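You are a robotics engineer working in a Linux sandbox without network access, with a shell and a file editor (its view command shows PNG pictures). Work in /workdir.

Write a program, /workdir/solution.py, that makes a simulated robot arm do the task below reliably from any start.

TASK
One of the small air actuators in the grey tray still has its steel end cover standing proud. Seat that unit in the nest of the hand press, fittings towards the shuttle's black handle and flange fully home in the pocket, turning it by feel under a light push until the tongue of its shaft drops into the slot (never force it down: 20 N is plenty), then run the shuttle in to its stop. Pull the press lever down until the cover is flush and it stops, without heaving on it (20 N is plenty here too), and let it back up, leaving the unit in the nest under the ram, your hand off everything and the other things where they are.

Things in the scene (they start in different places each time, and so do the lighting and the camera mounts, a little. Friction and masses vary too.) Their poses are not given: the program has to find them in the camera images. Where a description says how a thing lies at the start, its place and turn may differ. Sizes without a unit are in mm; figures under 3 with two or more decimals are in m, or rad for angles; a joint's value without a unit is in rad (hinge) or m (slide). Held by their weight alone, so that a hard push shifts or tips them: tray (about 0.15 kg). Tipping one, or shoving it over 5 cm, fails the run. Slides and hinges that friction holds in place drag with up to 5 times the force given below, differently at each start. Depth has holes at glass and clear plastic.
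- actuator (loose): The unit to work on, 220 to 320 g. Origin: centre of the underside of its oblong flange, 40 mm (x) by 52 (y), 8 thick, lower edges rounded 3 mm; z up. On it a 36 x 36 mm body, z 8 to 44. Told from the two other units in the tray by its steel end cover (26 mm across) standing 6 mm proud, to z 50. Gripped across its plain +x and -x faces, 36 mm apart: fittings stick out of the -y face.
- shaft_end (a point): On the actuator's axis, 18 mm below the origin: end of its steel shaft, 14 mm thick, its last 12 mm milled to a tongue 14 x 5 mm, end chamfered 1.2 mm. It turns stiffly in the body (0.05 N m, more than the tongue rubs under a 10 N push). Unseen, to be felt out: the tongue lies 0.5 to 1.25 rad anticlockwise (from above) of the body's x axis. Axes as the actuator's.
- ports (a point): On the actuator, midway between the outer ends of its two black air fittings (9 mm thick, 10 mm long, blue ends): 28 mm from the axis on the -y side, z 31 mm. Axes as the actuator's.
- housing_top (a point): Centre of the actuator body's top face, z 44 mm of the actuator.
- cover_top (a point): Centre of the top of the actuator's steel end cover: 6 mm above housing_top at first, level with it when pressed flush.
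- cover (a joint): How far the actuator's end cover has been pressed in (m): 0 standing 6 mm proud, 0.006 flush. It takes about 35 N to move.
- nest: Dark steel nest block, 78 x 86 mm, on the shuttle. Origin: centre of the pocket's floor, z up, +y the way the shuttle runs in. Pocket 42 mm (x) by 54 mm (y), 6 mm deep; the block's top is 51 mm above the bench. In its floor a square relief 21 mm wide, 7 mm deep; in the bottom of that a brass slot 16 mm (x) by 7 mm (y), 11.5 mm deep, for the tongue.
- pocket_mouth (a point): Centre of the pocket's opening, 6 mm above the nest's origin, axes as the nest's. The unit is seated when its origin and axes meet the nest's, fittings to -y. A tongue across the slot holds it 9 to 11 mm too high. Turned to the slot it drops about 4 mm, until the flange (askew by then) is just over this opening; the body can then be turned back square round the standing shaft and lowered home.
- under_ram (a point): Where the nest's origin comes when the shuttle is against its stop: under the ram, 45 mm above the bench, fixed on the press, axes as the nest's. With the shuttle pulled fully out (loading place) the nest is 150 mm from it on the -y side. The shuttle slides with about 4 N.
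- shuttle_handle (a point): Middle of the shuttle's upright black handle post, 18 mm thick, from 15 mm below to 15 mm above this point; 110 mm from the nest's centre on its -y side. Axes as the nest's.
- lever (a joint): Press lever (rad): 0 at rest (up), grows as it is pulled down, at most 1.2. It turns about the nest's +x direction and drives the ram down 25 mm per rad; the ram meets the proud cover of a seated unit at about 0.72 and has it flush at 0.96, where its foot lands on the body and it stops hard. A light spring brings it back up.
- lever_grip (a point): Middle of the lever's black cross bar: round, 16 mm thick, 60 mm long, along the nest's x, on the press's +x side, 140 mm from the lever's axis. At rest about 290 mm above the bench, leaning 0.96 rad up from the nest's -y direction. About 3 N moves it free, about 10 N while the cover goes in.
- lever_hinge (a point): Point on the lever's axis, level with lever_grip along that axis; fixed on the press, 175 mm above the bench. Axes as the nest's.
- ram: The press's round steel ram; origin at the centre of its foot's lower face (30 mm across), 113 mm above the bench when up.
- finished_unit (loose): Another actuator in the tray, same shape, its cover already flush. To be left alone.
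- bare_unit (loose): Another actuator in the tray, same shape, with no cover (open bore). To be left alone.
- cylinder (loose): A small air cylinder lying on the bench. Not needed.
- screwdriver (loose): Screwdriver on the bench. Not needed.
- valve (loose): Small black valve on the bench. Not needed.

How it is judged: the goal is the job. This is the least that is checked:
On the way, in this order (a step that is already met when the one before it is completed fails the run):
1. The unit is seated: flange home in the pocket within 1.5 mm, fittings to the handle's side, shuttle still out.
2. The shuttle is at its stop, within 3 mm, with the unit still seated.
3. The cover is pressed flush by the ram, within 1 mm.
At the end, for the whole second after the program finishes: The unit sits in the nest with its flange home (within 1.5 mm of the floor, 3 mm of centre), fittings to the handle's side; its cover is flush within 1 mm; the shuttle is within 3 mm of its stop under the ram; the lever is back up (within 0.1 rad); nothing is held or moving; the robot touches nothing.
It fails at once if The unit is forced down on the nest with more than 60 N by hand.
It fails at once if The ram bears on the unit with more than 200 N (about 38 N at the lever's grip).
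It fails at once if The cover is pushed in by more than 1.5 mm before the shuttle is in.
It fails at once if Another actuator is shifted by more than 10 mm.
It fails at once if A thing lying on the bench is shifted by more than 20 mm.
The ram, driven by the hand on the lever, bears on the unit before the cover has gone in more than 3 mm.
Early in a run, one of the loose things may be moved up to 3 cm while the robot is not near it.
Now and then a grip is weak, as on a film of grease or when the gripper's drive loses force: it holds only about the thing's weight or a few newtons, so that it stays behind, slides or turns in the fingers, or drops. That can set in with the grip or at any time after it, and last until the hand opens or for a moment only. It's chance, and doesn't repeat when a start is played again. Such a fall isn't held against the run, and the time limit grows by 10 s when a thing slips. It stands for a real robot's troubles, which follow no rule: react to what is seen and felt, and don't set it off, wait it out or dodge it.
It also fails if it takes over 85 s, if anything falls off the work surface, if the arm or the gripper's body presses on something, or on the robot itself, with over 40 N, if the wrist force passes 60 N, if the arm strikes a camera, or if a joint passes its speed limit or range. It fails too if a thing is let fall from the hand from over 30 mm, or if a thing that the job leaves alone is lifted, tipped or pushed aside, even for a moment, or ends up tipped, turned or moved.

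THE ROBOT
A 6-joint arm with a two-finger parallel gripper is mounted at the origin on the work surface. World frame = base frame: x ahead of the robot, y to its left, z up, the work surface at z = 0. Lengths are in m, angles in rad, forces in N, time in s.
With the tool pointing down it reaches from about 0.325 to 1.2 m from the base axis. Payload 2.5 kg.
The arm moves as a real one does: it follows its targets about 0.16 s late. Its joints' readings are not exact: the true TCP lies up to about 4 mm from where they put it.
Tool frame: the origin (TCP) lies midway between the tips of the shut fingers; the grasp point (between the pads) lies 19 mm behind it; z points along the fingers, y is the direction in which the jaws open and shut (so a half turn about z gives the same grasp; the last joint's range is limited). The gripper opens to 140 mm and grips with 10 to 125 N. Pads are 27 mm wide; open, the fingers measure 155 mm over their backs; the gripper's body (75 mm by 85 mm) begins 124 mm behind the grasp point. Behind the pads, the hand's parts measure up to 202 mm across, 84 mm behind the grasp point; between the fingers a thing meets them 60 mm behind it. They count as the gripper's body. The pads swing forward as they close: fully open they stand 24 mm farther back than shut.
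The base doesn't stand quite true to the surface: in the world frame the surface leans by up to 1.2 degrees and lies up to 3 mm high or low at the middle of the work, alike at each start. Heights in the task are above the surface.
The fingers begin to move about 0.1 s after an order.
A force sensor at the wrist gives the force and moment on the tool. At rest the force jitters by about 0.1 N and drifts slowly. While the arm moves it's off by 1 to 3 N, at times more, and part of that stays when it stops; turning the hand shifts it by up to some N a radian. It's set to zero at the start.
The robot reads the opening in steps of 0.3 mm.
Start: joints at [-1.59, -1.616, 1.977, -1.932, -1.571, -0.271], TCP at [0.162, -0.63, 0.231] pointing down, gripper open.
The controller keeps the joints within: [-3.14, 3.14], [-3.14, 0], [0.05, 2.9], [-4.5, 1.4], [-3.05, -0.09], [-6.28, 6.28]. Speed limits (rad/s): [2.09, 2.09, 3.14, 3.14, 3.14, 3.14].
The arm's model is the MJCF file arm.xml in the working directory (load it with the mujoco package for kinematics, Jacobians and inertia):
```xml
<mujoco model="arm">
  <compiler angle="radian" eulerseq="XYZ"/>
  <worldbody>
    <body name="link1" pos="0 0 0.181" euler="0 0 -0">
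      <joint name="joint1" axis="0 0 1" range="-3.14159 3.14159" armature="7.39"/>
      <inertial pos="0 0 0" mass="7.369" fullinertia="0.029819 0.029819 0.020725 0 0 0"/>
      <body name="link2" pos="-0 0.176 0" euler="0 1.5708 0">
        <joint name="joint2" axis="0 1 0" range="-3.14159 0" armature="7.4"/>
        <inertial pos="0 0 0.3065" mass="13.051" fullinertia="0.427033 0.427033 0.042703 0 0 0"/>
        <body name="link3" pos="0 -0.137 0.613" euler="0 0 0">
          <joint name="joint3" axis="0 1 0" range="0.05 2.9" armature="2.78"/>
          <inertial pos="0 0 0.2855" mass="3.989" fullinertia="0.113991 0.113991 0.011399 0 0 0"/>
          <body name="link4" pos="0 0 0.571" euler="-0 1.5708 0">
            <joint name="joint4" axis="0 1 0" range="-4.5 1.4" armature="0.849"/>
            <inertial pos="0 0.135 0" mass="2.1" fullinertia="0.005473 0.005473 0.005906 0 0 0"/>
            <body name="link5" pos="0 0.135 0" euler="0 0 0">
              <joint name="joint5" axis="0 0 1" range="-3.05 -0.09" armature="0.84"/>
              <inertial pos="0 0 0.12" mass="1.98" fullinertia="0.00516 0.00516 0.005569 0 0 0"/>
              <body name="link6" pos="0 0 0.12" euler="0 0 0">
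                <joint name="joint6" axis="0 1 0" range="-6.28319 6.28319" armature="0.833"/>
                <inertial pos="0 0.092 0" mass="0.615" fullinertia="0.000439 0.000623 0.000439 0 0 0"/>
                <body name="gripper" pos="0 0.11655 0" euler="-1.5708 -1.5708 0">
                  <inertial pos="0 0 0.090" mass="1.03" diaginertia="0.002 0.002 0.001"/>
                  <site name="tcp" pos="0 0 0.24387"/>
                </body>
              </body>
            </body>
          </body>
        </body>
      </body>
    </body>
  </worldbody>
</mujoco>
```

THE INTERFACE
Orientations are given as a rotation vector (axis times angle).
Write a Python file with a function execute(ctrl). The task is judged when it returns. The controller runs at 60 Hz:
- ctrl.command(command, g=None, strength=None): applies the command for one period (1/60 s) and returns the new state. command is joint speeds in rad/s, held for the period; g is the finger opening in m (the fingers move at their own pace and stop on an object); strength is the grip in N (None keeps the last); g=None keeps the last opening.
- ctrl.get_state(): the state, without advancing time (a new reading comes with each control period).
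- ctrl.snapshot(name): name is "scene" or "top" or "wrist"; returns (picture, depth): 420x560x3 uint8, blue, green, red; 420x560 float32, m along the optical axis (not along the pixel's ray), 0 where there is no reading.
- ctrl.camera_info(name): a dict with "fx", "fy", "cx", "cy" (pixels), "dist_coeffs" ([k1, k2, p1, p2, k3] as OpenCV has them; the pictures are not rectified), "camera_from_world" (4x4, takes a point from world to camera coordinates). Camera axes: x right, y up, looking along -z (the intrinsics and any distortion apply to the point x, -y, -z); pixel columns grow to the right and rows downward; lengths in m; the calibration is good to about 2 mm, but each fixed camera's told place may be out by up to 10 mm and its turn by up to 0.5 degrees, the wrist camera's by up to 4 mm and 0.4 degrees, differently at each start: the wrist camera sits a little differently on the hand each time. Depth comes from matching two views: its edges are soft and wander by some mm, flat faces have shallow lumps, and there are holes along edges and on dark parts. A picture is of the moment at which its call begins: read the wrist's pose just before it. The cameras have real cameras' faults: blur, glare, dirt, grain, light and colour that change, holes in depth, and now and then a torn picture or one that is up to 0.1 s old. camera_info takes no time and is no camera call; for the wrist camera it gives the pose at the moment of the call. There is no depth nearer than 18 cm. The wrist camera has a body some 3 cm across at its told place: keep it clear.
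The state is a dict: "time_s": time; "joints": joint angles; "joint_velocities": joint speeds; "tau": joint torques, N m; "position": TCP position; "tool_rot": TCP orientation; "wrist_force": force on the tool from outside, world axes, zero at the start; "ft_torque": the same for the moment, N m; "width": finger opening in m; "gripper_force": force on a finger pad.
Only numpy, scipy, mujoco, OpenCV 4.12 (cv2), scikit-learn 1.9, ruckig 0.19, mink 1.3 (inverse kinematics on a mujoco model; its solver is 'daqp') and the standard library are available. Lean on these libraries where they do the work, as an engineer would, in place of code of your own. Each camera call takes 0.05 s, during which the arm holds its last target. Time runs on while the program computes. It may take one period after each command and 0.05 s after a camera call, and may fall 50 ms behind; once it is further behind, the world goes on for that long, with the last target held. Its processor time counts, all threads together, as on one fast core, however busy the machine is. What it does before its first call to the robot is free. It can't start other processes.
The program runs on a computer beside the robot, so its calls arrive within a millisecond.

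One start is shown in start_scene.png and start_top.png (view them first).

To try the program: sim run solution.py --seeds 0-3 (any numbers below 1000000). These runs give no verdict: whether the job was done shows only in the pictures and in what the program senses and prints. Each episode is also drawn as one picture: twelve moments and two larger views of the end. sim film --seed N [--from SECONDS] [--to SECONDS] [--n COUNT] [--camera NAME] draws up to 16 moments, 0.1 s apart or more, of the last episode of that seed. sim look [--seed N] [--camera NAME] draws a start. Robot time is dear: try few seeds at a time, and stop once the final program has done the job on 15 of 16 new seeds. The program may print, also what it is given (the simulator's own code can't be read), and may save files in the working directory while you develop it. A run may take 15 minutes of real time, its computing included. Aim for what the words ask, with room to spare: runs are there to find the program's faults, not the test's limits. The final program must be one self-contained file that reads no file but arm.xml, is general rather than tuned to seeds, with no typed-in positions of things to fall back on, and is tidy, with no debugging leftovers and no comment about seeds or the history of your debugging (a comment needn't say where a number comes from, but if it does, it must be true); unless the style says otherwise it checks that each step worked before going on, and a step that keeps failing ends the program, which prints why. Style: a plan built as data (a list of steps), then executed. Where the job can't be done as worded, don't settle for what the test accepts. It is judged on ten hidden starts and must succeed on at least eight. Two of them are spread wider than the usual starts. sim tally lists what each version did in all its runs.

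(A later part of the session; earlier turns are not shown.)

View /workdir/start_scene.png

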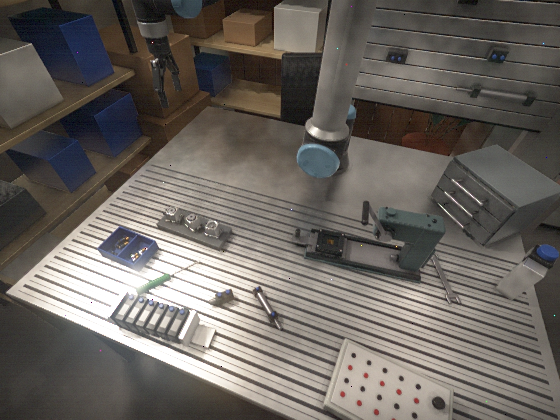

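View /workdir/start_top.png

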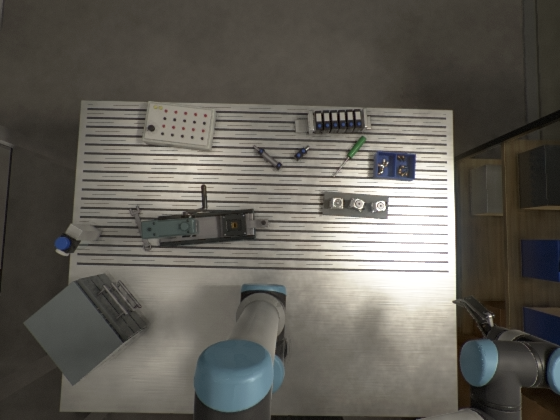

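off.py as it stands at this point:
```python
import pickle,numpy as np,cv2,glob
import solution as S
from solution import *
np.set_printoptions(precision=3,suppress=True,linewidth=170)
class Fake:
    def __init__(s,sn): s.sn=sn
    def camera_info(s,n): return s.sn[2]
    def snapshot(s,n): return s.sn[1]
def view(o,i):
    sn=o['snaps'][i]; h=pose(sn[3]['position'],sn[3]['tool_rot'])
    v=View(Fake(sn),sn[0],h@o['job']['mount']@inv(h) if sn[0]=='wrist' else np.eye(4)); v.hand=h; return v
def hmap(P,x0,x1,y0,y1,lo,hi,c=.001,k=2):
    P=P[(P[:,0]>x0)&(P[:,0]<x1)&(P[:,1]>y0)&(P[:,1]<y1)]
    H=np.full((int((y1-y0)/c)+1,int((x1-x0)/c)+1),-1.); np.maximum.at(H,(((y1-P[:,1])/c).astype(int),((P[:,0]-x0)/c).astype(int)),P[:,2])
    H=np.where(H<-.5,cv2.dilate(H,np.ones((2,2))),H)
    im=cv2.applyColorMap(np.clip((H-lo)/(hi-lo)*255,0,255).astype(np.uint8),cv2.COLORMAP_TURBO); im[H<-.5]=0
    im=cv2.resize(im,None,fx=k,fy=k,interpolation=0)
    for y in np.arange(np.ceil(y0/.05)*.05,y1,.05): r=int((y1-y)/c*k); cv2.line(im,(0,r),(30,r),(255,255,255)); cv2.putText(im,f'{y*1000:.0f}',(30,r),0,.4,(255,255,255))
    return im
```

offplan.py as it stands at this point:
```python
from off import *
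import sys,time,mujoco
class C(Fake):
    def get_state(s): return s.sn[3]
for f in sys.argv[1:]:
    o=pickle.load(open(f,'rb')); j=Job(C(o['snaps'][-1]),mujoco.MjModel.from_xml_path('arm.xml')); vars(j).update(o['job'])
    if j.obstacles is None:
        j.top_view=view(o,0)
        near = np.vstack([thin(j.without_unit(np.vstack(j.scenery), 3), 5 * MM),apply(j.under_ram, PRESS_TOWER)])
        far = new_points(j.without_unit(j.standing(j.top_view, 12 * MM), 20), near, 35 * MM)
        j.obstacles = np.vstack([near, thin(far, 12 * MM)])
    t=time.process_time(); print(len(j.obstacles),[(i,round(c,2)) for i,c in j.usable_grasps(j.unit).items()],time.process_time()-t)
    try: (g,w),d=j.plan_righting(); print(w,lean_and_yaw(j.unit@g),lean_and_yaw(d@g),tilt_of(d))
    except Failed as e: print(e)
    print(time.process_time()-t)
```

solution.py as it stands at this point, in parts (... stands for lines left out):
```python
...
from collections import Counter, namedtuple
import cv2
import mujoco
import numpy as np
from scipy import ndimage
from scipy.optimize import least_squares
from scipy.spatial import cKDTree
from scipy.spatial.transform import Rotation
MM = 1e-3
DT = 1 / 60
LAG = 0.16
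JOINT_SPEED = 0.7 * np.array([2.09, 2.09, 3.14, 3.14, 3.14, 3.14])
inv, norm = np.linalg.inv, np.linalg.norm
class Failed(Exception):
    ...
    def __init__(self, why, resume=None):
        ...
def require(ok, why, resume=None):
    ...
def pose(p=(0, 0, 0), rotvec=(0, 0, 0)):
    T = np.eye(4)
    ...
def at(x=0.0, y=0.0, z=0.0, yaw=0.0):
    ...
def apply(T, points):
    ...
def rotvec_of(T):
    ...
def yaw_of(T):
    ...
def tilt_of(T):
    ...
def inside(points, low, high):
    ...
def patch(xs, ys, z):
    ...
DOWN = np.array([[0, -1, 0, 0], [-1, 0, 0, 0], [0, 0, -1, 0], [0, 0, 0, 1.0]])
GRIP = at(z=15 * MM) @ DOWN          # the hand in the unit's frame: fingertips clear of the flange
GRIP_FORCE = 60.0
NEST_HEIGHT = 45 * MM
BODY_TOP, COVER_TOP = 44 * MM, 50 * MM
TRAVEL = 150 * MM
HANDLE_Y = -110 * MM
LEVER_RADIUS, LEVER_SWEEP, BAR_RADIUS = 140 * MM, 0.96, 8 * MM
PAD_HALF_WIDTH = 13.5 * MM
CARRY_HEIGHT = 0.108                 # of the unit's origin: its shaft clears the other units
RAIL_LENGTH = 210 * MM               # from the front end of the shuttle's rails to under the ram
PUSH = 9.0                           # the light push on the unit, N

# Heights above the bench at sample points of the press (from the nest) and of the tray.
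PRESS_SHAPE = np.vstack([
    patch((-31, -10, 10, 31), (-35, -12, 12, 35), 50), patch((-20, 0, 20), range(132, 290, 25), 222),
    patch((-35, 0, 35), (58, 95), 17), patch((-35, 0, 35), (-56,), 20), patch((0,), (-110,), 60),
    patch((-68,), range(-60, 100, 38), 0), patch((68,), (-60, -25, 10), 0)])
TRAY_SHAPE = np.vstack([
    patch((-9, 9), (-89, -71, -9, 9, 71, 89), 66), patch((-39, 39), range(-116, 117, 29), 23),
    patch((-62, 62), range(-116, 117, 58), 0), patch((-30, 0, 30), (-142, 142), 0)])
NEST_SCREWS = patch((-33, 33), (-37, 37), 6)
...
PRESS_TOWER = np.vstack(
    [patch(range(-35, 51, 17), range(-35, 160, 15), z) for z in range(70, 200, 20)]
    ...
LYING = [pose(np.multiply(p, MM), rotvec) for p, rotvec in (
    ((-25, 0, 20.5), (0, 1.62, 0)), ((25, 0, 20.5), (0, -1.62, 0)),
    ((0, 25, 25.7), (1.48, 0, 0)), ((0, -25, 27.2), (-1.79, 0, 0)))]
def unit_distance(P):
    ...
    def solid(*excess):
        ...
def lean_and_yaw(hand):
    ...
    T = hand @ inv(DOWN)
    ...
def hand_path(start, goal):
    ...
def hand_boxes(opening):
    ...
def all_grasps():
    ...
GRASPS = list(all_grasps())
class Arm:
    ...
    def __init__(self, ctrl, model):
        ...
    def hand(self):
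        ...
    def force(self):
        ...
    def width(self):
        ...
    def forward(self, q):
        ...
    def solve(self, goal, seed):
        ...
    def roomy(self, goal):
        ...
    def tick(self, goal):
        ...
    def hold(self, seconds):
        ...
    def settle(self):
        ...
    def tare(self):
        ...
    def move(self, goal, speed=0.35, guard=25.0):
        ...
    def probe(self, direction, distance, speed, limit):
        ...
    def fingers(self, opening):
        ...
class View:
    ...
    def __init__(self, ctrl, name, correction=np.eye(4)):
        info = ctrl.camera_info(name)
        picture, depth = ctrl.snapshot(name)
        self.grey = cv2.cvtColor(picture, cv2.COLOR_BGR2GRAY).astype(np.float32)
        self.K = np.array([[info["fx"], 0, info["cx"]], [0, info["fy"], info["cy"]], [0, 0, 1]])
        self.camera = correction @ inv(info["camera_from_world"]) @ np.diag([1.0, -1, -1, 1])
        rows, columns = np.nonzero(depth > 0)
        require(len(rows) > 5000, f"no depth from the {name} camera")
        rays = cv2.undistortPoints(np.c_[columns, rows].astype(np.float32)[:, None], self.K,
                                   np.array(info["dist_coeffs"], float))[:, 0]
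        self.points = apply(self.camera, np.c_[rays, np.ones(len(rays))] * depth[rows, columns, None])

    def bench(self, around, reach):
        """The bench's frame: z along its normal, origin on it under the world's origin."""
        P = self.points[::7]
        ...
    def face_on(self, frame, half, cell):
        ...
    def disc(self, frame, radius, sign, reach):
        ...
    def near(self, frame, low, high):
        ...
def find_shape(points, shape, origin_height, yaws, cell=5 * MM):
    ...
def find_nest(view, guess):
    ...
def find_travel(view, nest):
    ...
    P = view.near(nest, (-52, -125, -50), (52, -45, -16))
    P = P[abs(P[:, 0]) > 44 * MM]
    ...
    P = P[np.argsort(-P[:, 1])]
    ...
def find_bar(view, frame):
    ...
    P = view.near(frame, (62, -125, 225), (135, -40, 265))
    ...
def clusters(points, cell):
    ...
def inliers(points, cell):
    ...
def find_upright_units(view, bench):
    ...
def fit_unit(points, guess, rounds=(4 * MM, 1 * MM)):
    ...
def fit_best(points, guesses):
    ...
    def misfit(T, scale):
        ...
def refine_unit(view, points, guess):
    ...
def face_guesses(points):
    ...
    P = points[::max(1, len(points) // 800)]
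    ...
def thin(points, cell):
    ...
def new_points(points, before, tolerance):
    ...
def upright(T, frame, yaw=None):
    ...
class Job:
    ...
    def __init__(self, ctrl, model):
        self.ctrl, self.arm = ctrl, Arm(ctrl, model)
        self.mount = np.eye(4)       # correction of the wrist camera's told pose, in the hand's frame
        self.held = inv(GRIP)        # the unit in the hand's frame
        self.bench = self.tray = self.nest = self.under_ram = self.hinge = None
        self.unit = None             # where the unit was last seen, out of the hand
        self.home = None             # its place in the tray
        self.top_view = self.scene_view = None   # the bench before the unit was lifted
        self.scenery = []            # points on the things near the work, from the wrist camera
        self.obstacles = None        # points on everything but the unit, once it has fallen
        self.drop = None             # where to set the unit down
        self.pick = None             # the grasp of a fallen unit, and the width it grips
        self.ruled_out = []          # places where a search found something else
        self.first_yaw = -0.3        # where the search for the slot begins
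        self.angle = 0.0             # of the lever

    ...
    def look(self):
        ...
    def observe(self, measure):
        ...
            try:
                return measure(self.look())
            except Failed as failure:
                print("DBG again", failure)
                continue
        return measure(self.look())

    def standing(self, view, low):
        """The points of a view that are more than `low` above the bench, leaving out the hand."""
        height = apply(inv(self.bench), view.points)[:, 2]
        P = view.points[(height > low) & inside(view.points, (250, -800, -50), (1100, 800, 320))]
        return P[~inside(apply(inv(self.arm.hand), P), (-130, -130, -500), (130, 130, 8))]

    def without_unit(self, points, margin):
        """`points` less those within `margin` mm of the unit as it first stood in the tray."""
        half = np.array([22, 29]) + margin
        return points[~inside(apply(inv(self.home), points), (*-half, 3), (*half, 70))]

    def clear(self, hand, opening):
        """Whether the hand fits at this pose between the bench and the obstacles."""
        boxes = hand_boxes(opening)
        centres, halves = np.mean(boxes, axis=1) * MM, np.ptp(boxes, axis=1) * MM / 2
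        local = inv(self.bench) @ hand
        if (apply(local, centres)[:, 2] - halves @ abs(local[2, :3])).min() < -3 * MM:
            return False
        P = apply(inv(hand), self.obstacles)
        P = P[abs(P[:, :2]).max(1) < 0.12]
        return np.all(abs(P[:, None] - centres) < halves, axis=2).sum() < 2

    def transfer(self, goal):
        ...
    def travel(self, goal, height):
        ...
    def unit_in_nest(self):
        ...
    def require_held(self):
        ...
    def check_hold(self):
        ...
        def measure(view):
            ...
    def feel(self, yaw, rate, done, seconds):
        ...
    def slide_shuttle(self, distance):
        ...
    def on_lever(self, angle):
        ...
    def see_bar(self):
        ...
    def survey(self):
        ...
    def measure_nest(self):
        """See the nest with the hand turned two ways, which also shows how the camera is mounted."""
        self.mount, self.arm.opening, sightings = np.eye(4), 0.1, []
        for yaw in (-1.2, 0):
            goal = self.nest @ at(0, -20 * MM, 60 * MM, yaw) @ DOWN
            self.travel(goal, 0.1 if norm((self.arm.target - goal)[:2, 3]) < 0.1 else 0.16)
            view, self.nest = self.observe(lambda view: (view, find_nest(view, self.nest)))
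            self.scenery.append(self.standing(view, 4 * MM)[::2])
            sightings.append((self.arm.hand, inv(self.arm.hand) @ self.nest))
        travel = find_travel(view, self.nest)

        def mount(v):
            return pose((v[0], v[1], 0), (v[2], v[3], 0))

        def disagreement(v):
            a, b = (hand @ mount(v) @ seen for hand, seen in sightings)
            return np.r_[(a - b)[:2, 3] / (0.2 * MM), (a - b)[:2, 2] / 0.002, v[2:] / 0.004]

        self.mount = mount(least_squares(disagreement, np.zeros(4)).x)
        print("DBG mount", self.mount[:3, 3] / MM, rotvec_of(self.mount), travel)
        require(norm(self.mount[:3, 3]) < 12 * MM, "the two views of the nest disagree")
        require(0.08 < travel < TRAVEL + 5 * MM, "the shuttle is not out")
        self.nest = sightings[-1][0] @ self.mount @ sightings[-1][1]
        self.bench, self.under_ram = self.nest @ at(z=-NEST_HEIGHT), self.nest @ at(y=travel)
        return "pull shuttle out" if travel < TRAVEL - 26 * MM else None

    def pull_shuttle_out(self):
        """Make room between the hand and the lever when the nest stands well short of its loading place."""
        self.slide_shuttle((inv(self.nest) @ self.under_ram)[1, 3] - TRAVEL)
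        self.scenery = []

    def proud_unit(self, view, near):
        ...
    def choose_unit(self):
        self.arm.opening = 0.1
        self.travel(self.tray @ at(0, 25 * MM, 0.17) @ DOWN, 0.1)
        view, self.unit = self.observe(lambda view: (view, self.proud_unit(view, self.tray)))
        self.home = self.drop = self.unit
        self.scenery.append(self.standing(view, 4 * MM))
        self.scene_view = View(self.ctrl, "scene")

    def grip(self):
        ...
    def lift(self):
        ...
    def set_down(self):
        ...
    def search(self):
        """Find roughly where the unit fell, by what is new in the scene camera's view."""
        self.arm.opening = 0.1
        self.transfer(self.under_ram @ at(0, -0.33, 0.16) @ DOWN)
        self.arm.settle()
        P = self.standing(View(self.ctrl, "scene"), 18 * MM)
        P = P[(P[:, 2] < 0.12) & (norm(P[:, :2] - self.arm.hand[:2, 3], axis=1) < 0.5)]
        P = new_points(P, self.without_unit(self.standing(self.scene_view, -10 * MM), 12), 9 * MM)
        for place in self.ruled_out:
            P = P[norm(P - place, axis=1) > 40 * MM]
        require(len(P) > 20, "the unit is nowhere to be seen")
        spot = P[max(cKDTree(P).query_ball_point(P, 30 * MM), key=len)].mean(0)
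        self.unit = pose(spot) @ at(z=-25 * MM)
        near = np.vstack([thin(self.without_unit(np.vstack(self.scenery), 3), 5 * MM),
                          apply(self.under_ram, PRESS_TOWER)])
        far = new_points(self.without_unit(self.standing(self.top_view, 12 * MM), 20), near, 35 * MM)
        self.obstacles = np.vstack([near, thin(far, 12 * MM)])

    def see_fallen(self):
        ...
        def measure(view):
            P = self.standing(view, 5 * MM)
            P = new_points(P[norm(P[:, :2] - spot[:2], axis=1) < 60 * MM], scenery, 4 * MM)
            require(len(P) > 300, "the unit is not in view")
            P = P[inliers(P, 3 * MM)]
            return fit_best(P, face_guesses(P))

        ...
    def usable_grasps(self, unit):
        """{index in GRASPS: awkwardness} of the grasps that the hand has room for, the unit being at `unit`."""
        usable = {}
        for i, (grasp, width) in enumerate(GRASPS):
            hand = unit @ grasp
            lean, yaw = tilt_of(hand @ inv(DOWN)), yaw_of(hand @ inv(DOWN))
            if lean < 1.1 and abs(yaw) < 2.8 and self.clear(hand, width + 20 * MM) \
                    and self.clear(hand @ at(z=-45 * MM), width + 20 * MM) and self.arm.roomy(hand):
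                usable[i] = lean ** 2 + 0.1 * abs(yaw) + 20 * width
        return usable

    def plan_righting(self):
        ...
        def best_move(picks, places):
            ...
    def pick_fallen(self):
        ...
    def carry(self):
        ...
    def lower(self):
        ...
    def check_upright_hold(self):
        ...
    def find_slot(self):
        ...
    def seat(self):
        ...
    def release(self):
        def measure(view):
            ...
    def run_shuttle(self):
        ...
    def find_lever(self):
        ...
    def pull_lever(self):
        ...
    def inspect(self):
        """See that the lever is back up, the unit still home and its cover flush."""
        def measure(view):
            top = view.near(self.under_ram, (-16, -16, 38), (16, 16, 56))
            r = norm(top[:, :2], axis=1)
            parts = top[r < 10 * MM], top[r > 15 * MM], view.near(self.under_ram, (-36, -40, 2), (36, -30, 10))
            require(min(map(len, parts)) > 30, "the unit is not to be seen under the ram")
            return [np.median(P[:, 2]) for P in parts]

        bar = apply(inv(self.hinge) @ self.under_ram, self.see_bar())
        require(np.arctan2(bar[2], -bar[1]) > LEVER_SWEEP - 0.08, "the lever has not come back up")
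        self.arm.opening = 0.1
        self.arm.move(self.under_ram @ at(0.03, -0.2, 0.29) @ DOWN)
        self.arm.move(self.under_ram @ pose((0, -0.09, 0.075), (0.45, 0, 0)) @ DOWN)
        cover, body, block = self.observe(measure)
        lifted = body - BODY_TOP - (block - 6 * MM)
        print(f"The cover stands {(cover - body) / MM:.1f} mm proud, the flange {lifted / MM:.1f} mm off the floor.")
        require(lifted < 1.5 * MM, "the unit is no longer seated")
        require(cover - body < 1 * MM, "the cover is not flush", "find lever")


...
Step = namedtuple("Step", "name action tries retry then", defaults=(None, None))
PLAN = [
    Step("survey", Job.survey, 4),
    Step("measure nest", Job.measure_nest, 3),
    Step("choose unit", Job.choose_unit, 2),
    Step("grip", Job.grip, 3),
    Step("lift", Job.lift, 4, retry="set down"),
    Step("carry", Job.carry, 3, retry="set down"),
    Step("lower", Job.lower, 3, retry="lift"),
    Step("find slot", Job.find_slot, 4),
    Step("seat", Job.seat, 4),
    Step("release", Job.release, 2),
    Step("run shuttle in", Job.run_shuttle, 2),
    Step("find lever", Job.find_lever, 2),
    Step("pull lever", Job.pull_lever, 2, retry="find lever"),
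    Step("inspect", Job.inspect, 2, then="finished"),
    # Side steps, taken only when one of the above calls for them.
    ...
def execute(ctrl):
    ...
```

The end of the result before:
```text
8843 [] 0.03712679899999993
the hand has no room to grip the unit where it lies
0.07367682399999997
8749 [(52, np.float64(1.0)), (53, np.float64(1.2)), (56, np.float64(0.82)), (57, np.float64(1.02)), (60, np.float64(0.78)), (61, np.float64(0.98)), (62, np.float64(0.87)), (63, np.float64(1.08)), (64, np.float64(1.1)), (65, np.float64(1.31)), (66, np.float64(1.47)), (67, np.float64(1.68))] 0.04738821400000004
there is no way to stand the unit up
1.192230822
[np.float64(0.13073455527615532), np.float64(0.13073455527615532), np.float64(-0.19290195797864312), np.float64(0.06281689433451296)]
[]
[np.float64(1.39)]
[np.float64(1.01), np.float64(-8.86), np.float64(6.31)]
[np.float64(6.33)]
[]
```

```bash
cd /workdir; cat >> offplan.py <<'E'
    def why(hand,op):
        boxes=hand_boxes(op); c,h=np.mean(boxes,axis=1)*MM,np.ptp(boxes,axis=1)*MM/2; local=inv(j.bench)@hand
        P=apply(inv(hand),j.obstacles)
        return round((apply(local,c)[:,2]-h@abs(local[2,:3])).min()*1000),np.all(abs(P[:,None]-c)<h,axis=2).sum(0),j.arm.roomy(hand)
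    for i,(g,w) in enumerate(GRASPS):
        l=tilt_of(j.unit@g@inv(DOWN))
        if l<1.1 and i%2==0: print(i,w,round(l,2),why(j.unit@g,w+.02))
    for a in (0,-.8,.8,1.6): print('home',list(j.usable_grasps(j.home@at(yaw=a))))
    cv2.imwrite(f[:-3]+'.png',hmap(apply(inv(j.bench),np.vstack([j.obstacles,j.unit[:3,3]+[0,0,.1]])),-.4,.4,-.6,.3,0,.1,c=.003,k=3))
E
OMP_NUM_THREADS=1 python offplan.py d/r2060.pk d/r2047.pk
python -c "
from off import *
for f in ('2060','2047','2321'):
  o=pickle.load(open(f'd/r{f}.pk','rb'))
  for i in (4,5):
    v=view(o,i)
    for T,p in find_upright_units(v,v.bench(o['job']['tray'][:3,3],.3)):
        top=v.near(T,(-16,-16,38),(16,16,56)); r=norm(top[:,:2],axis=1)
        if abs(p)<.003: print(p*1000,(np.median(top[r<.01,2])-np.median(top[r>.015,2]))*1000)
cv2.imwrite('m.png',np.hstack([cv2.imread(f'd/r{f}.png') for f in('2060','2047')]))
"
```

View /workdir/m.png

```text
8843 [] 0.043161008
the hand has no room to grip the unit where it lies
0.08576958000000001
2 0.036000000000000004 1.06 (10, array([14,  0, 71,  0, 16,  4,  0,  0]), np.False_)
4 0.036000000000000004 0.8 (10, array([ 6,  0, 51,  0, 10,  0,  0,  0]), np.True_)
6 0.036000000000000004 0.54 (12, array([ 2,  0, 17,  0,  0,  0,  0,  0]), np.True_)
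8 0.036000000000000004 0.28 (19, array([3, 0, 0, 0, 0, 0, 0, 0]), np.True_)
12 0.036000000000000004 0.02 (22, array([ 3,  0,  0,  0, 11,  0,  0,  0]), np.True_)
16 0.036000000000000004 0.24 (19, array([ 3,  0,  0,  0, 11,  0,  0,  0]), np.True_)
20 0.036000000000000004 0.51 (16, array([3, 0, 0, 5, 0, 0, 0, 0]), np.False_)
24 0.036000000000000004 0.77 (15, array([  2,   0,   8,  49, 110,   9,   3,   0]), np.False_)
28 0.036000000000000004 1.03 (14, array([  2,   0,  34,  62, 353,  19,   2,   0]), False)
home [28, 30, 31, 32, 34, 35, 36, 38, 39, 40, 42, 43, 44, 46, 47, 48, 50, 51]
home [24, 25, 28, 29, 30, 31, 32, 33, 34, 35, 36, 37, 38, 39, 40, 41, 42, 43, 44, 45, 46, 47, 48, 49, 50, 51]
home [18, 19, 22, 23, 26, 27, 28, 29, 30, 31, 32, 33, 34, 35, 36, 37, 38, 39, 40, 41, 42, 43, 44, 45, 48, 49]
home [19, 23, 27, 28, 29, 31, 32, 33, 35, 36, 37, 39, 40, 41, 48, 49]
8749 [(52, np.float64(1.0)), (53, np.float64(1.2)), (56, np.float64(0.82)), (57, np.float64(1.02)), (60, np.float64(0.78)), (61, np.float64(0.98)), (62, np.float64(0.87)), (63, np.float64(1.08)), (64, np.float64(1.1)), (65, np.float64(1.31)), (66, np.float64(1.47)), (67, np.float64(1.68))] 0.03839278800000012
there is no way to stand the unit up
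1.2152405390000003
44 0.036000000000000004 1.0 (4, array([ 0,  0,  0,  0, 54, 10,  0, 66]), np.True_)
48 0.036000000000000004 0.74 (5, array([  0,   0,   0,   0,   7,   1,   0, 118]), np.True_)
52 0.036000000000000004 0.47 (6, array([0, 0, 0, 0, 0, 0, 0, 0]), np.True_)
56 0.036000000000000004 0.21 (9, array([0, 0, 0, 0, 0, 0, 0, 0]), np.True_)
60 0.036000000000000004 0.05 (15, array([0, 0, 0, 0, 0, 0, 0, 0]), np.True_)
62 0.036000000000000004 0.31 (11, array([0, 0, 0, 0, 0, 0, 0, 0]), np.True_)
64 0.036000000000000004 0.57 (9, array([0, 0, 0, 0, 0, 0, 0, 0]), np.True_)
66 0.036000000000000004 0.83 (7, array([0, 0, 0, 0, 0, 0, 0, 0]), np.True_)
home [34, 35, 38, 39]
home [32, 33]
home [28, 29, 30, 31, 34, 35]
home [32, 33, 36, 37]
1.012342894963783 0.5341497656786848
0.8808382974345164 0.5300618974252227
0.8463614768512012 0.5855723133936022
1.031868116492446 0.6446788570808465
```

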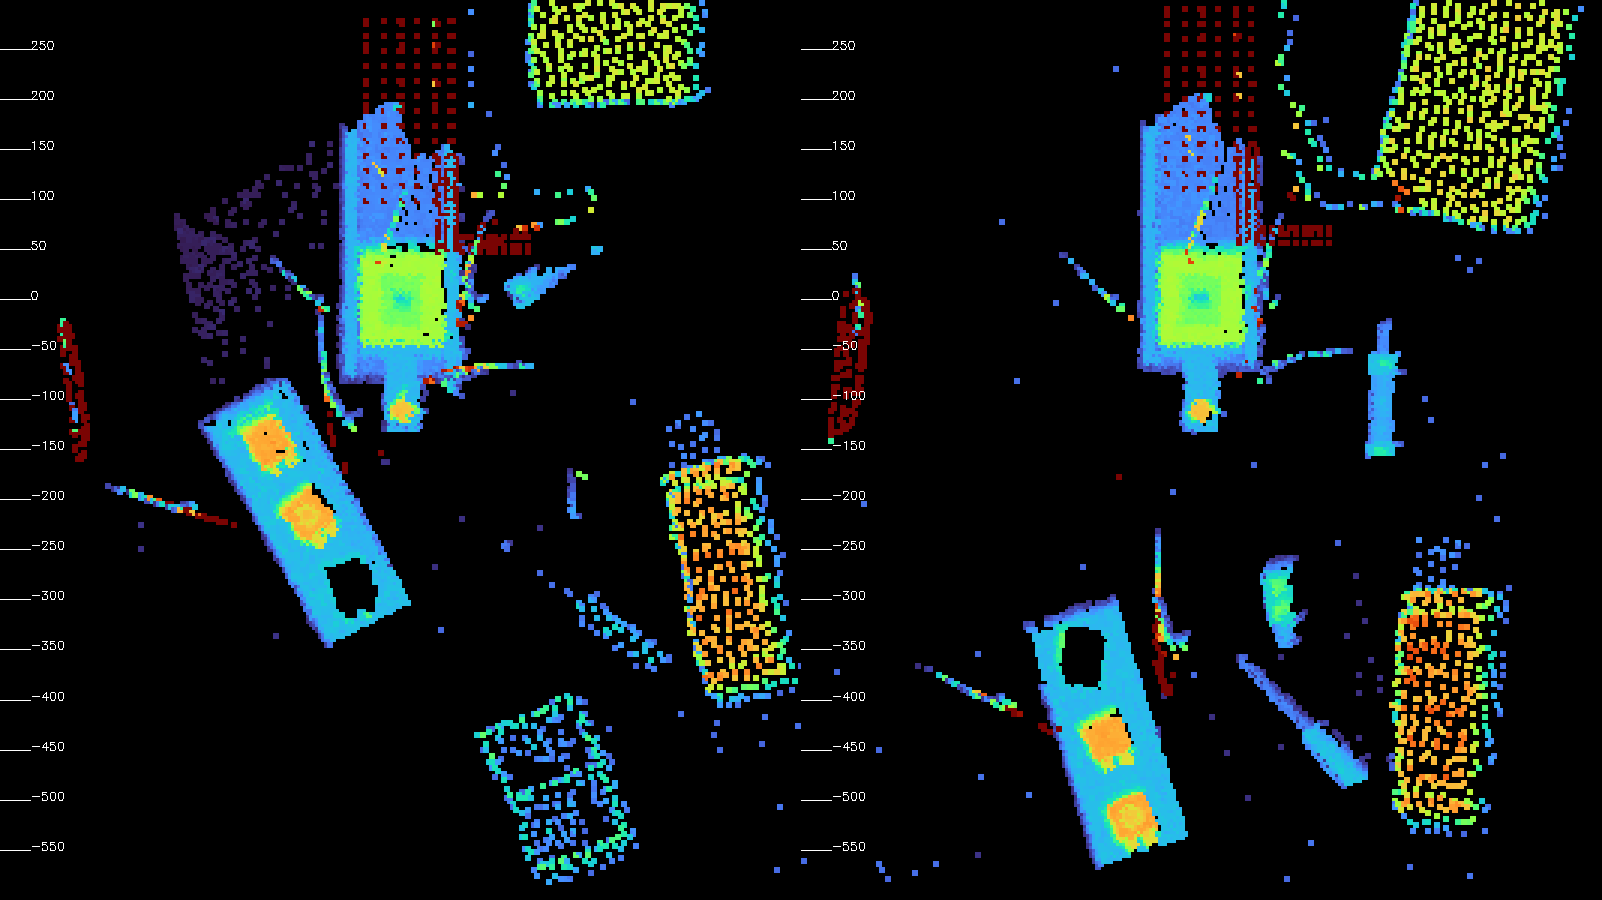

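```bash
cd /workdir; python - <<'E'
exec(open('ed.py').read())
rep('''depth[rows, columns, None])
''','''depth[rows, columns, None])
        window = np.ones((3, 3))
        step = cv2.dilate(depth, window) - cv2.erode(np.where(depth > 0, depth, np.float32(9)), window)
        self.firm = self.points[(step < 0.03 * depth)[rows, columns]]    # those not smeared over an edge
''')
between('    def standing','    def without_unit','''    def standing(self, points, low):
        """Those of `points` that are more than `low` above the bench, leaving out the robot."""
        P = points[(apply(inv(self.bench), points)[:, 2] > low) & inside(points, (300, -800, -50), (1100, 800, 320))]
        return P[~inside(apply(inv(self.arm.hand), P), (-130, -130, -500), (130, 130, 8))]

''')
rep('self.standing(view, 4 * MM)','self.standing(view.firm, 6 * MM)',0)
rep('self.standing(view, 5 * MM)','self.standing(view.firm, 5 * MM)')
rep('self.standing(View(self.ctrl, "scene"), 18','self.standing(View(self.ctrl, "scene").points, 18')
rep('self.standing(self.scene_view, -10','self.standing(self.scene_view.points, -10')
rep('self.standing(self.top_view, 12 * MM), 20)','self.standing(self.top_view.firm, 18 * MM), 20)')
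rep('''            self.scenery.append(self.standing(view.firm, 6 * MM)[::2])
            sightings.append((self.arm.hand, inv(self.arm.hand) @ self.nest))''','''            to_hand = inv(self.arm.hand)
            sightings.append((self.arm.hand, to_hand @ self.nest, apply(to_hand, view.firm[::2])))''')
rep('for hand, seen in sightings)','for hand, seen, _ in sightings)')
rep('''        return "pull shuttle out" if''','''        self.scenery = [self.standing(apply(hand @ self.mount, P[P[:, 2] > 10 * MM]), 6 * MM)
                        for hand, _, P in sightings]
        return "pull shuttle out" if''')
rep('''TRAVEL)
        self.scenery = []
''','''TRAVEL)
''')
rep('''        print(f"The cover stands {(cover - body) / MM:.1f} mm''','''        proud = cover - body - FLUSH_READING
        print(f"The cover stands {proud / MM:.1f} mm''')
rep('require(cover - body < 1 * MM','require(proud < 0.7 * MM')
rep('PUSH = 9.0 ','FLUSH_READING = 0.55 * MM            # the depth camera reads the finished unit\'s cover this much proud\nPUSH = 9.0 ')
rep("lean ** 2 + 0.1","lean ** 2 + 0.1")
rep('''.sum() < 2

    def transfer''','''.sum() < 3

    def transfer''')
save()
s=open('offplan.py').read()
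s=s.replace("        j.top_view=view(o,0)\n","""        j.top_view=view(o,0); j.scenery=[]
        for i in (2,3,4):
            v=view(o,i); P=v.firm; j.scenery.append(j.standing(P[apply(inv(v.hand),P)[:,2]>.01],.006))
""").replace("j.top_view, 12","j.top_view.firm, 18")
open('offplan.py','w').write(s)
E
OMP_NUM_THREADS=1 python offplan.py d/r2060.pk d/r2047.pk
```

```text
6556 [(8, np.float64(0.93)), (9, np.float64(0.98)), (12, np.float64(0.86)), (13, np.float64(0.9)), (16, np.float64(0.92)), (17, np.float64(0.96))] 0.03863004999999997
0.036000000000000004 (array([ 0.527, -0.115,  0.02 ]), array([ 0.046, -0.24 , -0.   ]), np.float64(-1.3573567160385314)) (array([ 0.496, -0.237,  0.046]), array([-0.168,  1.044,  0.   ]), np.float64(-1.4084303196838708)) 0.010708525947498276
0.446593978
2 0.036000000000000004 1.06 (10, array([ 3,  0, 45,  0,  9,  0,  0,  0]), np.False_)
4 0.036000000000000004 0.8 (10, array([ 3,  0, 43,  0,  9,  0,  0,  0]), np.True_)
6 0.036000000000000004 0.54 (12, array([ 0,  0, 27,  0,  0,  0,  0,  0]), np.True_)
8 0.036000000000000004 0.28 (19, array([0, 0, 0, 0, 0, 0, 0, 0]), np.True_)
12 0.036000000000000004 0.02 (22, array([0, 0, 0, 0, 0, 0, 0, 0]), np.True_)
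16 0.036000000000000004 0.24 (19, array([0, 0, 0, 0, 0, 0, 0, 0]), np.True_)
20 0.036000000000000004 0.51 (16, array([0, 0, 0, 5, 0, 0, 0, 0]), np.False_)
24 0.036000000000000004 0.77 (15, array([  0,   0,   5,  41, 104,   0,   0,   0]), np.False_)
28 0.036000000000000004 1.03 (14, array([  0,   0,  30,  41, 269,   0,   0,   0]), False)
home [24, 28, 30, 31, 32, 34, 35, 36, 38, 39, 40, 42, 43, 44, 46, 47, 48, 50, 51]
home [24, 25, 28, 29, 30, 31, 32, 33, 34, 35, 36, 37, 38, 39, 40, 41, 42, 43, 44, 45, 46, 47, 48, 49, 50, 51]
home [18, 19, 22, 23, 26, 27, 28, 29, 30, 31, 32, 33, 34, 35, 36, 37, 38, 39, 40, 41, 42, 43, 44, 45, 48, 49]
home [19, 23, 27, 28, 29, 31, 32, 33, 35, 36, 37, 39, 40, 41, 43, 44, 45, 48, 49]
6757 [(52, np.float64(1.0)), (53, np.float64(1.2)), (56, np.float64(0.82)), (57, np.float64(1.02)), (60, np.float64(0.78)), (61, np.float64(0.98)), (62, np.float64(0.87)), (63, np.float64(1.08)), (64, np.float64(1.1)), (65, np.float64(1.31)), (66, np.float64(1.47)), (67, np.float64(1.68))] 0.034217224000000046
0.036000000000000004 (array([ 0.55 , -0.073,  0.014]), array([ 0.041, -0.027,  0.   ]), np.float64(-0.5583950099252369)) (array([ 0.512, -0.074,  0.014]), array([-0.028, -0.022,  0.   ]), np.float64(-2.243167122339166)) 1.7984179603435915
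0.6273007560000001
44 0.036000000000000004 1.0 (4, array([ 0,  0,  0,  0, 43,  0,  0, 65]), np.True_)
48 0.036000000000000004 0.74 (5, array([  0,   0,   0,   0,   8,   0,   0, 118]), np.True_)
52 0.036000000000000004 0.47 (6, array([0, 0, 0, 0, 0, 0, 0, 0]), np.True_)
56 0.036000000000000004 0.21 (9, array([0, 0, 0, 0, 0, 0, 0, 0]), np.True_)
60 0.036000000000000004 0.05 (15, array([0, 0, 0, 0, 0, 0, 0, 0]), np.True_)
62 0.036000000000000004 0.31 (11, array([0, 0, 0, 0, 0, 0, 0, 0]), np.True_)
64 0.036000000000000004 0.57 (9, array([0, 0, 0, 0, 0, 0, 0, 0]), np.True_)
66 0.036000000000000004 0.83 (7, array([0, 0, 0, 0, 0, 0, 0, 0]), np.True_)
home [20, 24, 28, 30, 31, 32, 34, 35, 36, 38, 39, 40, 42, 43, 44]
home [16, 17, 20, 21, 24, 25, 28, 29, 30, 31, 32, 33, 34, 35, 36, 37, 38, 39, 40, 41, 42, 43, 46, 47]
home [26, 27, 28, 29, 30, 31, 32, 33, 34, 35, 36, 37, 38, 39, 40, 41, 42, 43, 44, 45, 46, 47, 50, 51]
home [23, 27, 28, 29, 31, 32, 33, 35, 36, 37, 39, 40, 41, 43, 47]
```

```bash
cd /workdir; echo '{"step":"carry","dt":[0.3,1.5],"until":"lower"}' > drop.json; time sim run dev.py --seeds 6,7,9,10 2>&1 | grep -v "DBG survey\|DBG mount\|DBG fit\|survey: d\|nest: d\|choose unit: d"
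```

```text
seed 6: stopped at 34.47 s: the program stopped with an error, or used up its computing time (34.47 s, 0.53 s of it while the program computed)
  peaks (forces smoothed over 0.04 s; joint_speed as a share of its limit): {'wrist_N': 11.68, 'joint_speed': 0.65}
  printed:
    Traceback (most recent call last):
      File "/workdir/dev.py", line 32, in execute
        pickle.dump(dict(log=spy.log,snaps=spy.snaps,job={k:v for k,v in vars(j).items() if k not in('ctrl','arm')}),open(name,'wb'))
        ~~~~~~~~~~~^^^^^^^^^^^^^^^^^^^^^^^^^^^^^^^^^^^^^^^^^^^^^^^^^^^^^^^^^^^^^^^^^^^^^^^^^^^^^^^^^^^^^^^^^^^^^^^^^^^^^^^^^^^^^^^^^^
    _pickle.PicklingError: Can't pickle <class 'sol.View'>: import of module 'sol' failed
     10.2 s  grip: done
    DBG hold [ 0.071  0.165 -0.697] [ 0.002 -0.002  0.009] 0.033356 [ 0.108 -0.117 -2.703]
     11.7 s  lift: done
    TEST drop at 12.443436462508688 0.7017364625086879
     13.3 s  carry: failed, the unit has left the hand
     14.7 s  search: done
    DBG fallen [0.539 0.042 0.016] [-0.006 -0.694  0.72 ] 0.8824758326535262
    DBG plan 0.036000000000000004 (array([0.526, 0.053, 0.028]), array([-0.16 , -0.173,  0.   ]), np.float64(0.8788338565686082)) (array([ 0.588, -0.154,  0.045]), array([0.523, 0.045, 0.   ]), np.float64(0.06625729611990791)) 0.009994650794970078
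     16.0 s  see fallen: done
     20.4 s  pick fallen: done
    DBG hold [ -0.128 -12.287  -1.271] [-0.519  0.006  0.008] 0.033356 [ 0.615  0.191 -1.726]
     24.8 s  set down: done
     27.9 s  grip: done
    DBG hold [-0.453 -0.208 -0.518] [ 0.     0.008 -0.001] 0.033356 [-0.079 -0.009 -2.719]
     29.4 s  lift: done
    DBG hold [-0.046  0.248 -0.514] [0.008 0.003 0.01 ] 0.033356 [ 0.041 -0.237 -2.72 ]
     31.9 s  carry: done
    DBG touch [-0.016  0.003 10.496]
     34.5 s  lower: done
    /workdir/d/r4934.pk
seed 7: stopped at 37.98 s: the program stopped with an error, or used up its computing time (37.98 s, 0.5 s of it while the program computed)
  peaks (forces smoothed over 0.04 s; joint_speed as a share of its limit): {'wrist_N': 11.95, 'joint_speed': 0.68}
  printed:
    Traceback (most recent call last):
      File "/workdir/dev.py", line 32, in execute
        pickle.dump(dict(log=spy.log,snaps=spy.snaps,job={k:v for k,v in vars(j).items() if k not in('ctrl','arm')}),open(name,'wb'))
        ~~~~~~~~~~~^^^^^^^^^^^^^^^^^^^^^^^^^^^^^^^^^^^^^^^^^^^^^^^^^^^^^^^^^^^^^^^^^^^^^^^^^^^^^^^^^^^^^^^^^^^^^^^^^^^^^^^^^^^^^^^^^^
    _pickle.PicklingError: Can't pickle <class 'sol.View'>: import of module 'sol' failed
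      9.7 s  grip: done
    DBG hold [ 0.37   0.299 -0.3  ] [ 0.001 -0.006 -0.001] 0.033624999999999995 [-0.001 -0.182 -2.513]
     11.2 s  lift: done
    TEST drop at 11.504214132327835 0.30421413232783645
     12.6 s  carry: failed, the unit has left the hand
     14.0 s  search: done
    DBG fallen [ 0.572 -0.204  0.017] [-0.999 -0.002 -0.051] -0.6412734442590604
    DBG plan 0.046 (array([ 0.589, -0.223,  0.009]), array([0.495, 0.687, 0.   ]), np.float64(-2.2066804941013727)) (array([ 0.507, -0.23 ,  0.048]), array([ 0.768,  0.18 , -0.   ]), np.float64(0.2155365193456784)) 0.010646134439817071
     15.3 s  see fallen: done
     21.0 s  pick fallen: done
    DBG hold [ -4.702 -20.911   0.179] [-0.615  0.613  1.486] 0.042770999999999997 [ 0.698  0.68  -2.112]
     26.6 s  set down: done
     30.2 s  grip: done
    DBG hold [ 0.042  0.512 -0.345] [ 0.004  0.002 -0.009] 0.033894 [ 0.079 -0.038 -2.528]
     31.8 s  lift: done
    DBG hold [ 0.485 -0.039 -0.295] [-0.001 -0.004 -0.019] 0.033894 [ 0.976 -0.743 -2.359]
     35.1 s  carry: done
    DBG touch [ 0.133 -0.112  9.808]
     38.0 s  lower: done
    /workdir/d/r4996.pk
seed 9: stopped at 74.79 s: the program stopped with an error, or used up its computing time (74.79 s, 1.64 s of it while the program computed)
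  peaks (forces smoothed over 0.04 s; joint_speed as a share of its limit): {'wrist_N': 10.55, 'joint_speed': 0.68}
  printed:
    Traceback (most recent call last):
      File "/workdir/dev.py", line 32, in execute
        pickle.dump(dict(log=spy.log,snaps=spy.snaps,job={k:v for k,v in vars(j).items() if k not in('ctrl','arm')}),open(name,'wb'))
        ~~~~~~~~~~~^^^^^^^^^^^^^^^^^^^^^^^^^^^^^^^^^^^^^^^^^^^^^^^^^^^^^^^^^^^^^^^^^^^^^^^^^^^^^^^^^^^^^^^^^^^^^^^^^^^^^^^^^^^^^^^^^^
    _pickle.PicklingError: Can't pickle <class 'sol.View'>: import of module 'sol' failed
      9.9 s  grip: done
    DBG hold [-0.084  0.188 -0.466] [0.003 0.006 0.   ] 0.033624999999999995 [-0.154  0.006 -2.362]
     11.5 s  lift: done
    TEST drop at 11.869641678729309 0.39464167872930855
     13.2 s  carry: failed, the unit has left the hand
     14.7 s  search: done
    DBG fallen [ 0.543 -0.158  0.024] [-0.003 -0.979 -0.205] 0.0305991553557023
    DBG plan 0.036000000000000004 (array([ 0.543, -0.146,  0.014]), array([ 0.055,  0.015, -0.   ]), np.float64(0.012460719209953812)) (array([ 0.493, -0.106,  0.014]), array([-0.034,  0.038,  0.   ]), np.float64(2.46873305567175)) 1.7819137144727022
     16.0 s  see fallen: done
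     20.6 s  pick fallen: done
    DBG hold [ -0.302 -11.706  25.205] [-1.839  0.013  0.004] 0.037390999999999994 [-0.883  1.384 -2.462]
     26.0 s  set down: done
    DBG fallen [ 0.501 -0.097  0.025] [-0.002 -0.977 -0.212] 2.4629125211334033
    DBG plan 0.036000000000000004 (array([ 0.489, -0.113,  0.015]), array([ 0.779, -0.613, -0.   ]), np.float64(2.4672258014406694)) (array([ 0.529, -0.265,  0.044]), array([ 0.785,  0.015, -0.   ]), np.float64(0.0061506278433794935)) 0.009526084738192254
     29.1 s  see fallen: done
     36.2 s  pick fallen: done
     39.0 s  set down: failed, the unit has left the hand
     40.7 s  search: done
    DBG fallen [ 0.501 -0.097  0.025] [ 0.003 -0.979 -0.205] 2.437957631950889
    DBG plan 0.036000000000000004 (array([ 0.493, -0.106,  0.014]), array([-0.042,  0.049, -0.   ]), np.float64(2.4522652287225095)) (array([ 0.504, -0.095,  0.014]), array([0.041, 0.016, 0.   ]), np.float64(0.11211044818603841)) 1.7897387029815992
     42.1 s  see fallen: done
     48.0 s  pick fallen: done
    DBG hold [ -0.227 -12.068  25.013] [-1.837  0.003  0.009] 0.037390999999999994 [ 0.805 -1.089 -2.437]
     53.3 s  set down: done
    DBG fallen [ 0.505 -0.107  0.025] [-0.007 -0.979 -0.203] 0.1358612508453906
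    DBG plan 0.036000000000000004 (array([ 0.503, -0.087,  0.015]), array([-0.984, -0.099,  0.   ]), np.float64(0.12277812695252353)) (array([ 0.529, -0.265,  0.044]), array([ 0.785,  0.015, -0.   ]), np.float64(0.0061506278433794935)) 0.009526084738192254
     54.8 s  see fallen: done
     59.9 s  pick fallen: done
    DBG hold [ -0.04  -16.786   3.668] [-0.798  0.003 -0.004] 0.033356 [-0.    -0.191 -3.179]
     65.0 s  set down: done
     68.4 s  grip: done
    DBG hold [ 0.192  0.028 -0.323] [0.002 0.001 0.002] 0.033624999999999995 [-0.408 -0.056 -2.444]
     69.9 s  lift: done
    DBG hold [ 0.144 -0.177 -0.39 ] [-0.    0.    0.02] 0.033624999999999995 [-0.293 -0.009 -2.399]
     72.5 s  carry: done
    DBG touch [ 0.091 -0.023 10.734]
     74.8 s  lower: done
    /workdir/d/r5784.pk
seed 10: stopped at 47.80 s: the program stopped with an error, or used up its computing time (47.8 s, 0.77 s of it while the program computed)
  peaks (forces smoothed over 0.04 s; joint_speed as a share of its limit): {'wrist_N': 11.18, 'joint_speed': 0.65}
  printed:
    Traceback (most recent call last):
      File "/workdir/dev.py", line 32, in execute
        pickle.dump(dict(log=spy.log,snaps=spy.snaps,job={k:v for k,v in vars(j).items() if k not in('ctrl','arm')}),open(name,'wb'))
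        ~~~~~~~~~~~^^^^^^^^^^^^^^^^^^^^^^^^^^^^^^^^^^^^^^^^^^^^^^^^^^^^^^^^^^^^^^^^^^^^^^^^^^^^^^^^^^^^^^^^^^^^^^^^^^^^^^^^^^^^^^^^^^
    _pickle.PicklingError: Can't pickle <class 'sol.View'>: import of module 'sol' failed
     10.2 s  grip: done
    DBG hold [-0.262  0.473 -0.587] [ 0.008  0.003 -0.008] 0.033894 [ 0.01  -0.146 -2.74 ]
     11.8 s  lift: done
    TEST drop at 13.024913699271556 1.241613699271555
     14.3 s  carry: failed, the unit has left the hand
     15.7 s  search: done
    DBG fallen [ 0.515 -0.087  0.022] [-0.002 -0.976 -0.216] -0.04191873380453194
    DBG plan 0.036000000000000004 (array([ 0.516, -0.075,  0.012]), array([ 0.043,  0.01 , -0.   ]), np.float64(-0.057754335860560245)) (array([ 0.452, -0.132,  0.012]), array([0.042, 0.004, 0.   ]), np.float64(-0.16223057844982464)) 1.7922235306661753
     16.9 s  see fallen: done
     21.3 s  pick fallen: done
    DBG hold [ -0.438 -12.03   25.019] [-1.828 -0.001  0.002] 0.03766 [ 0.198  0.087 -2.089]
     25.1 s  set down: done
    DBG fallen [ 0.451 -0.144  0.023] [-0.004 -0.977 -0.211] -0.14389651499943962
    DBG plan 0.036000000000000004 (array([ 0.454, -0.123,  0.011]), array([-0.727,  0.131,  0.   ]), np.float64(-0.1566005276214271)) (array([ 0.439, -0.43 ,  0.045]), array([ 1.027, -0.196, -0.   ]), np.float64(-0.19823016707629626)) 0.008309181033271723
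     26.6 s  see fallen: done
     31.5 s  pick fallen: done
    DBG hold [ -1.87  -23.54    7.561] [-1.044  0.035 -0.02 ] 0.033624999999999995 [ 0.07   0.215 -1.661]
     36.9 s  set down: done
     40.5 s  grip: done
    DBG hold [-0.183  0.177 -0.584] [ 0.005  0.005 -0.   ] 0.033894 [ 0.042  0.191 -2.277]
     42.0 s  lift: done
    DBG hold [ 0.207  0.117 -0.541] [ 0.003 -0.002  0.004] 0.033894 [ 0.158  0.354 -2.134]
     45.3 s  carry: done
    DBG touch [ 0.063  0.    10.303]
     47.8 s  lower: done
    /workdir/d/r5179.pk
seed 6 drawn, picture: /workdir/pics/film_20_6.png
seed 7 drawn, picture: /workdir/pics/film_20_7.png
seed 9 drawn, picture: /workdir/pics/film_20_9.png
seed 10 drawn, picture: /workdir/pics/film_20_10.png
4 run

real	2m37.164s
user	0m0.038s
sys	0m0.015s
```

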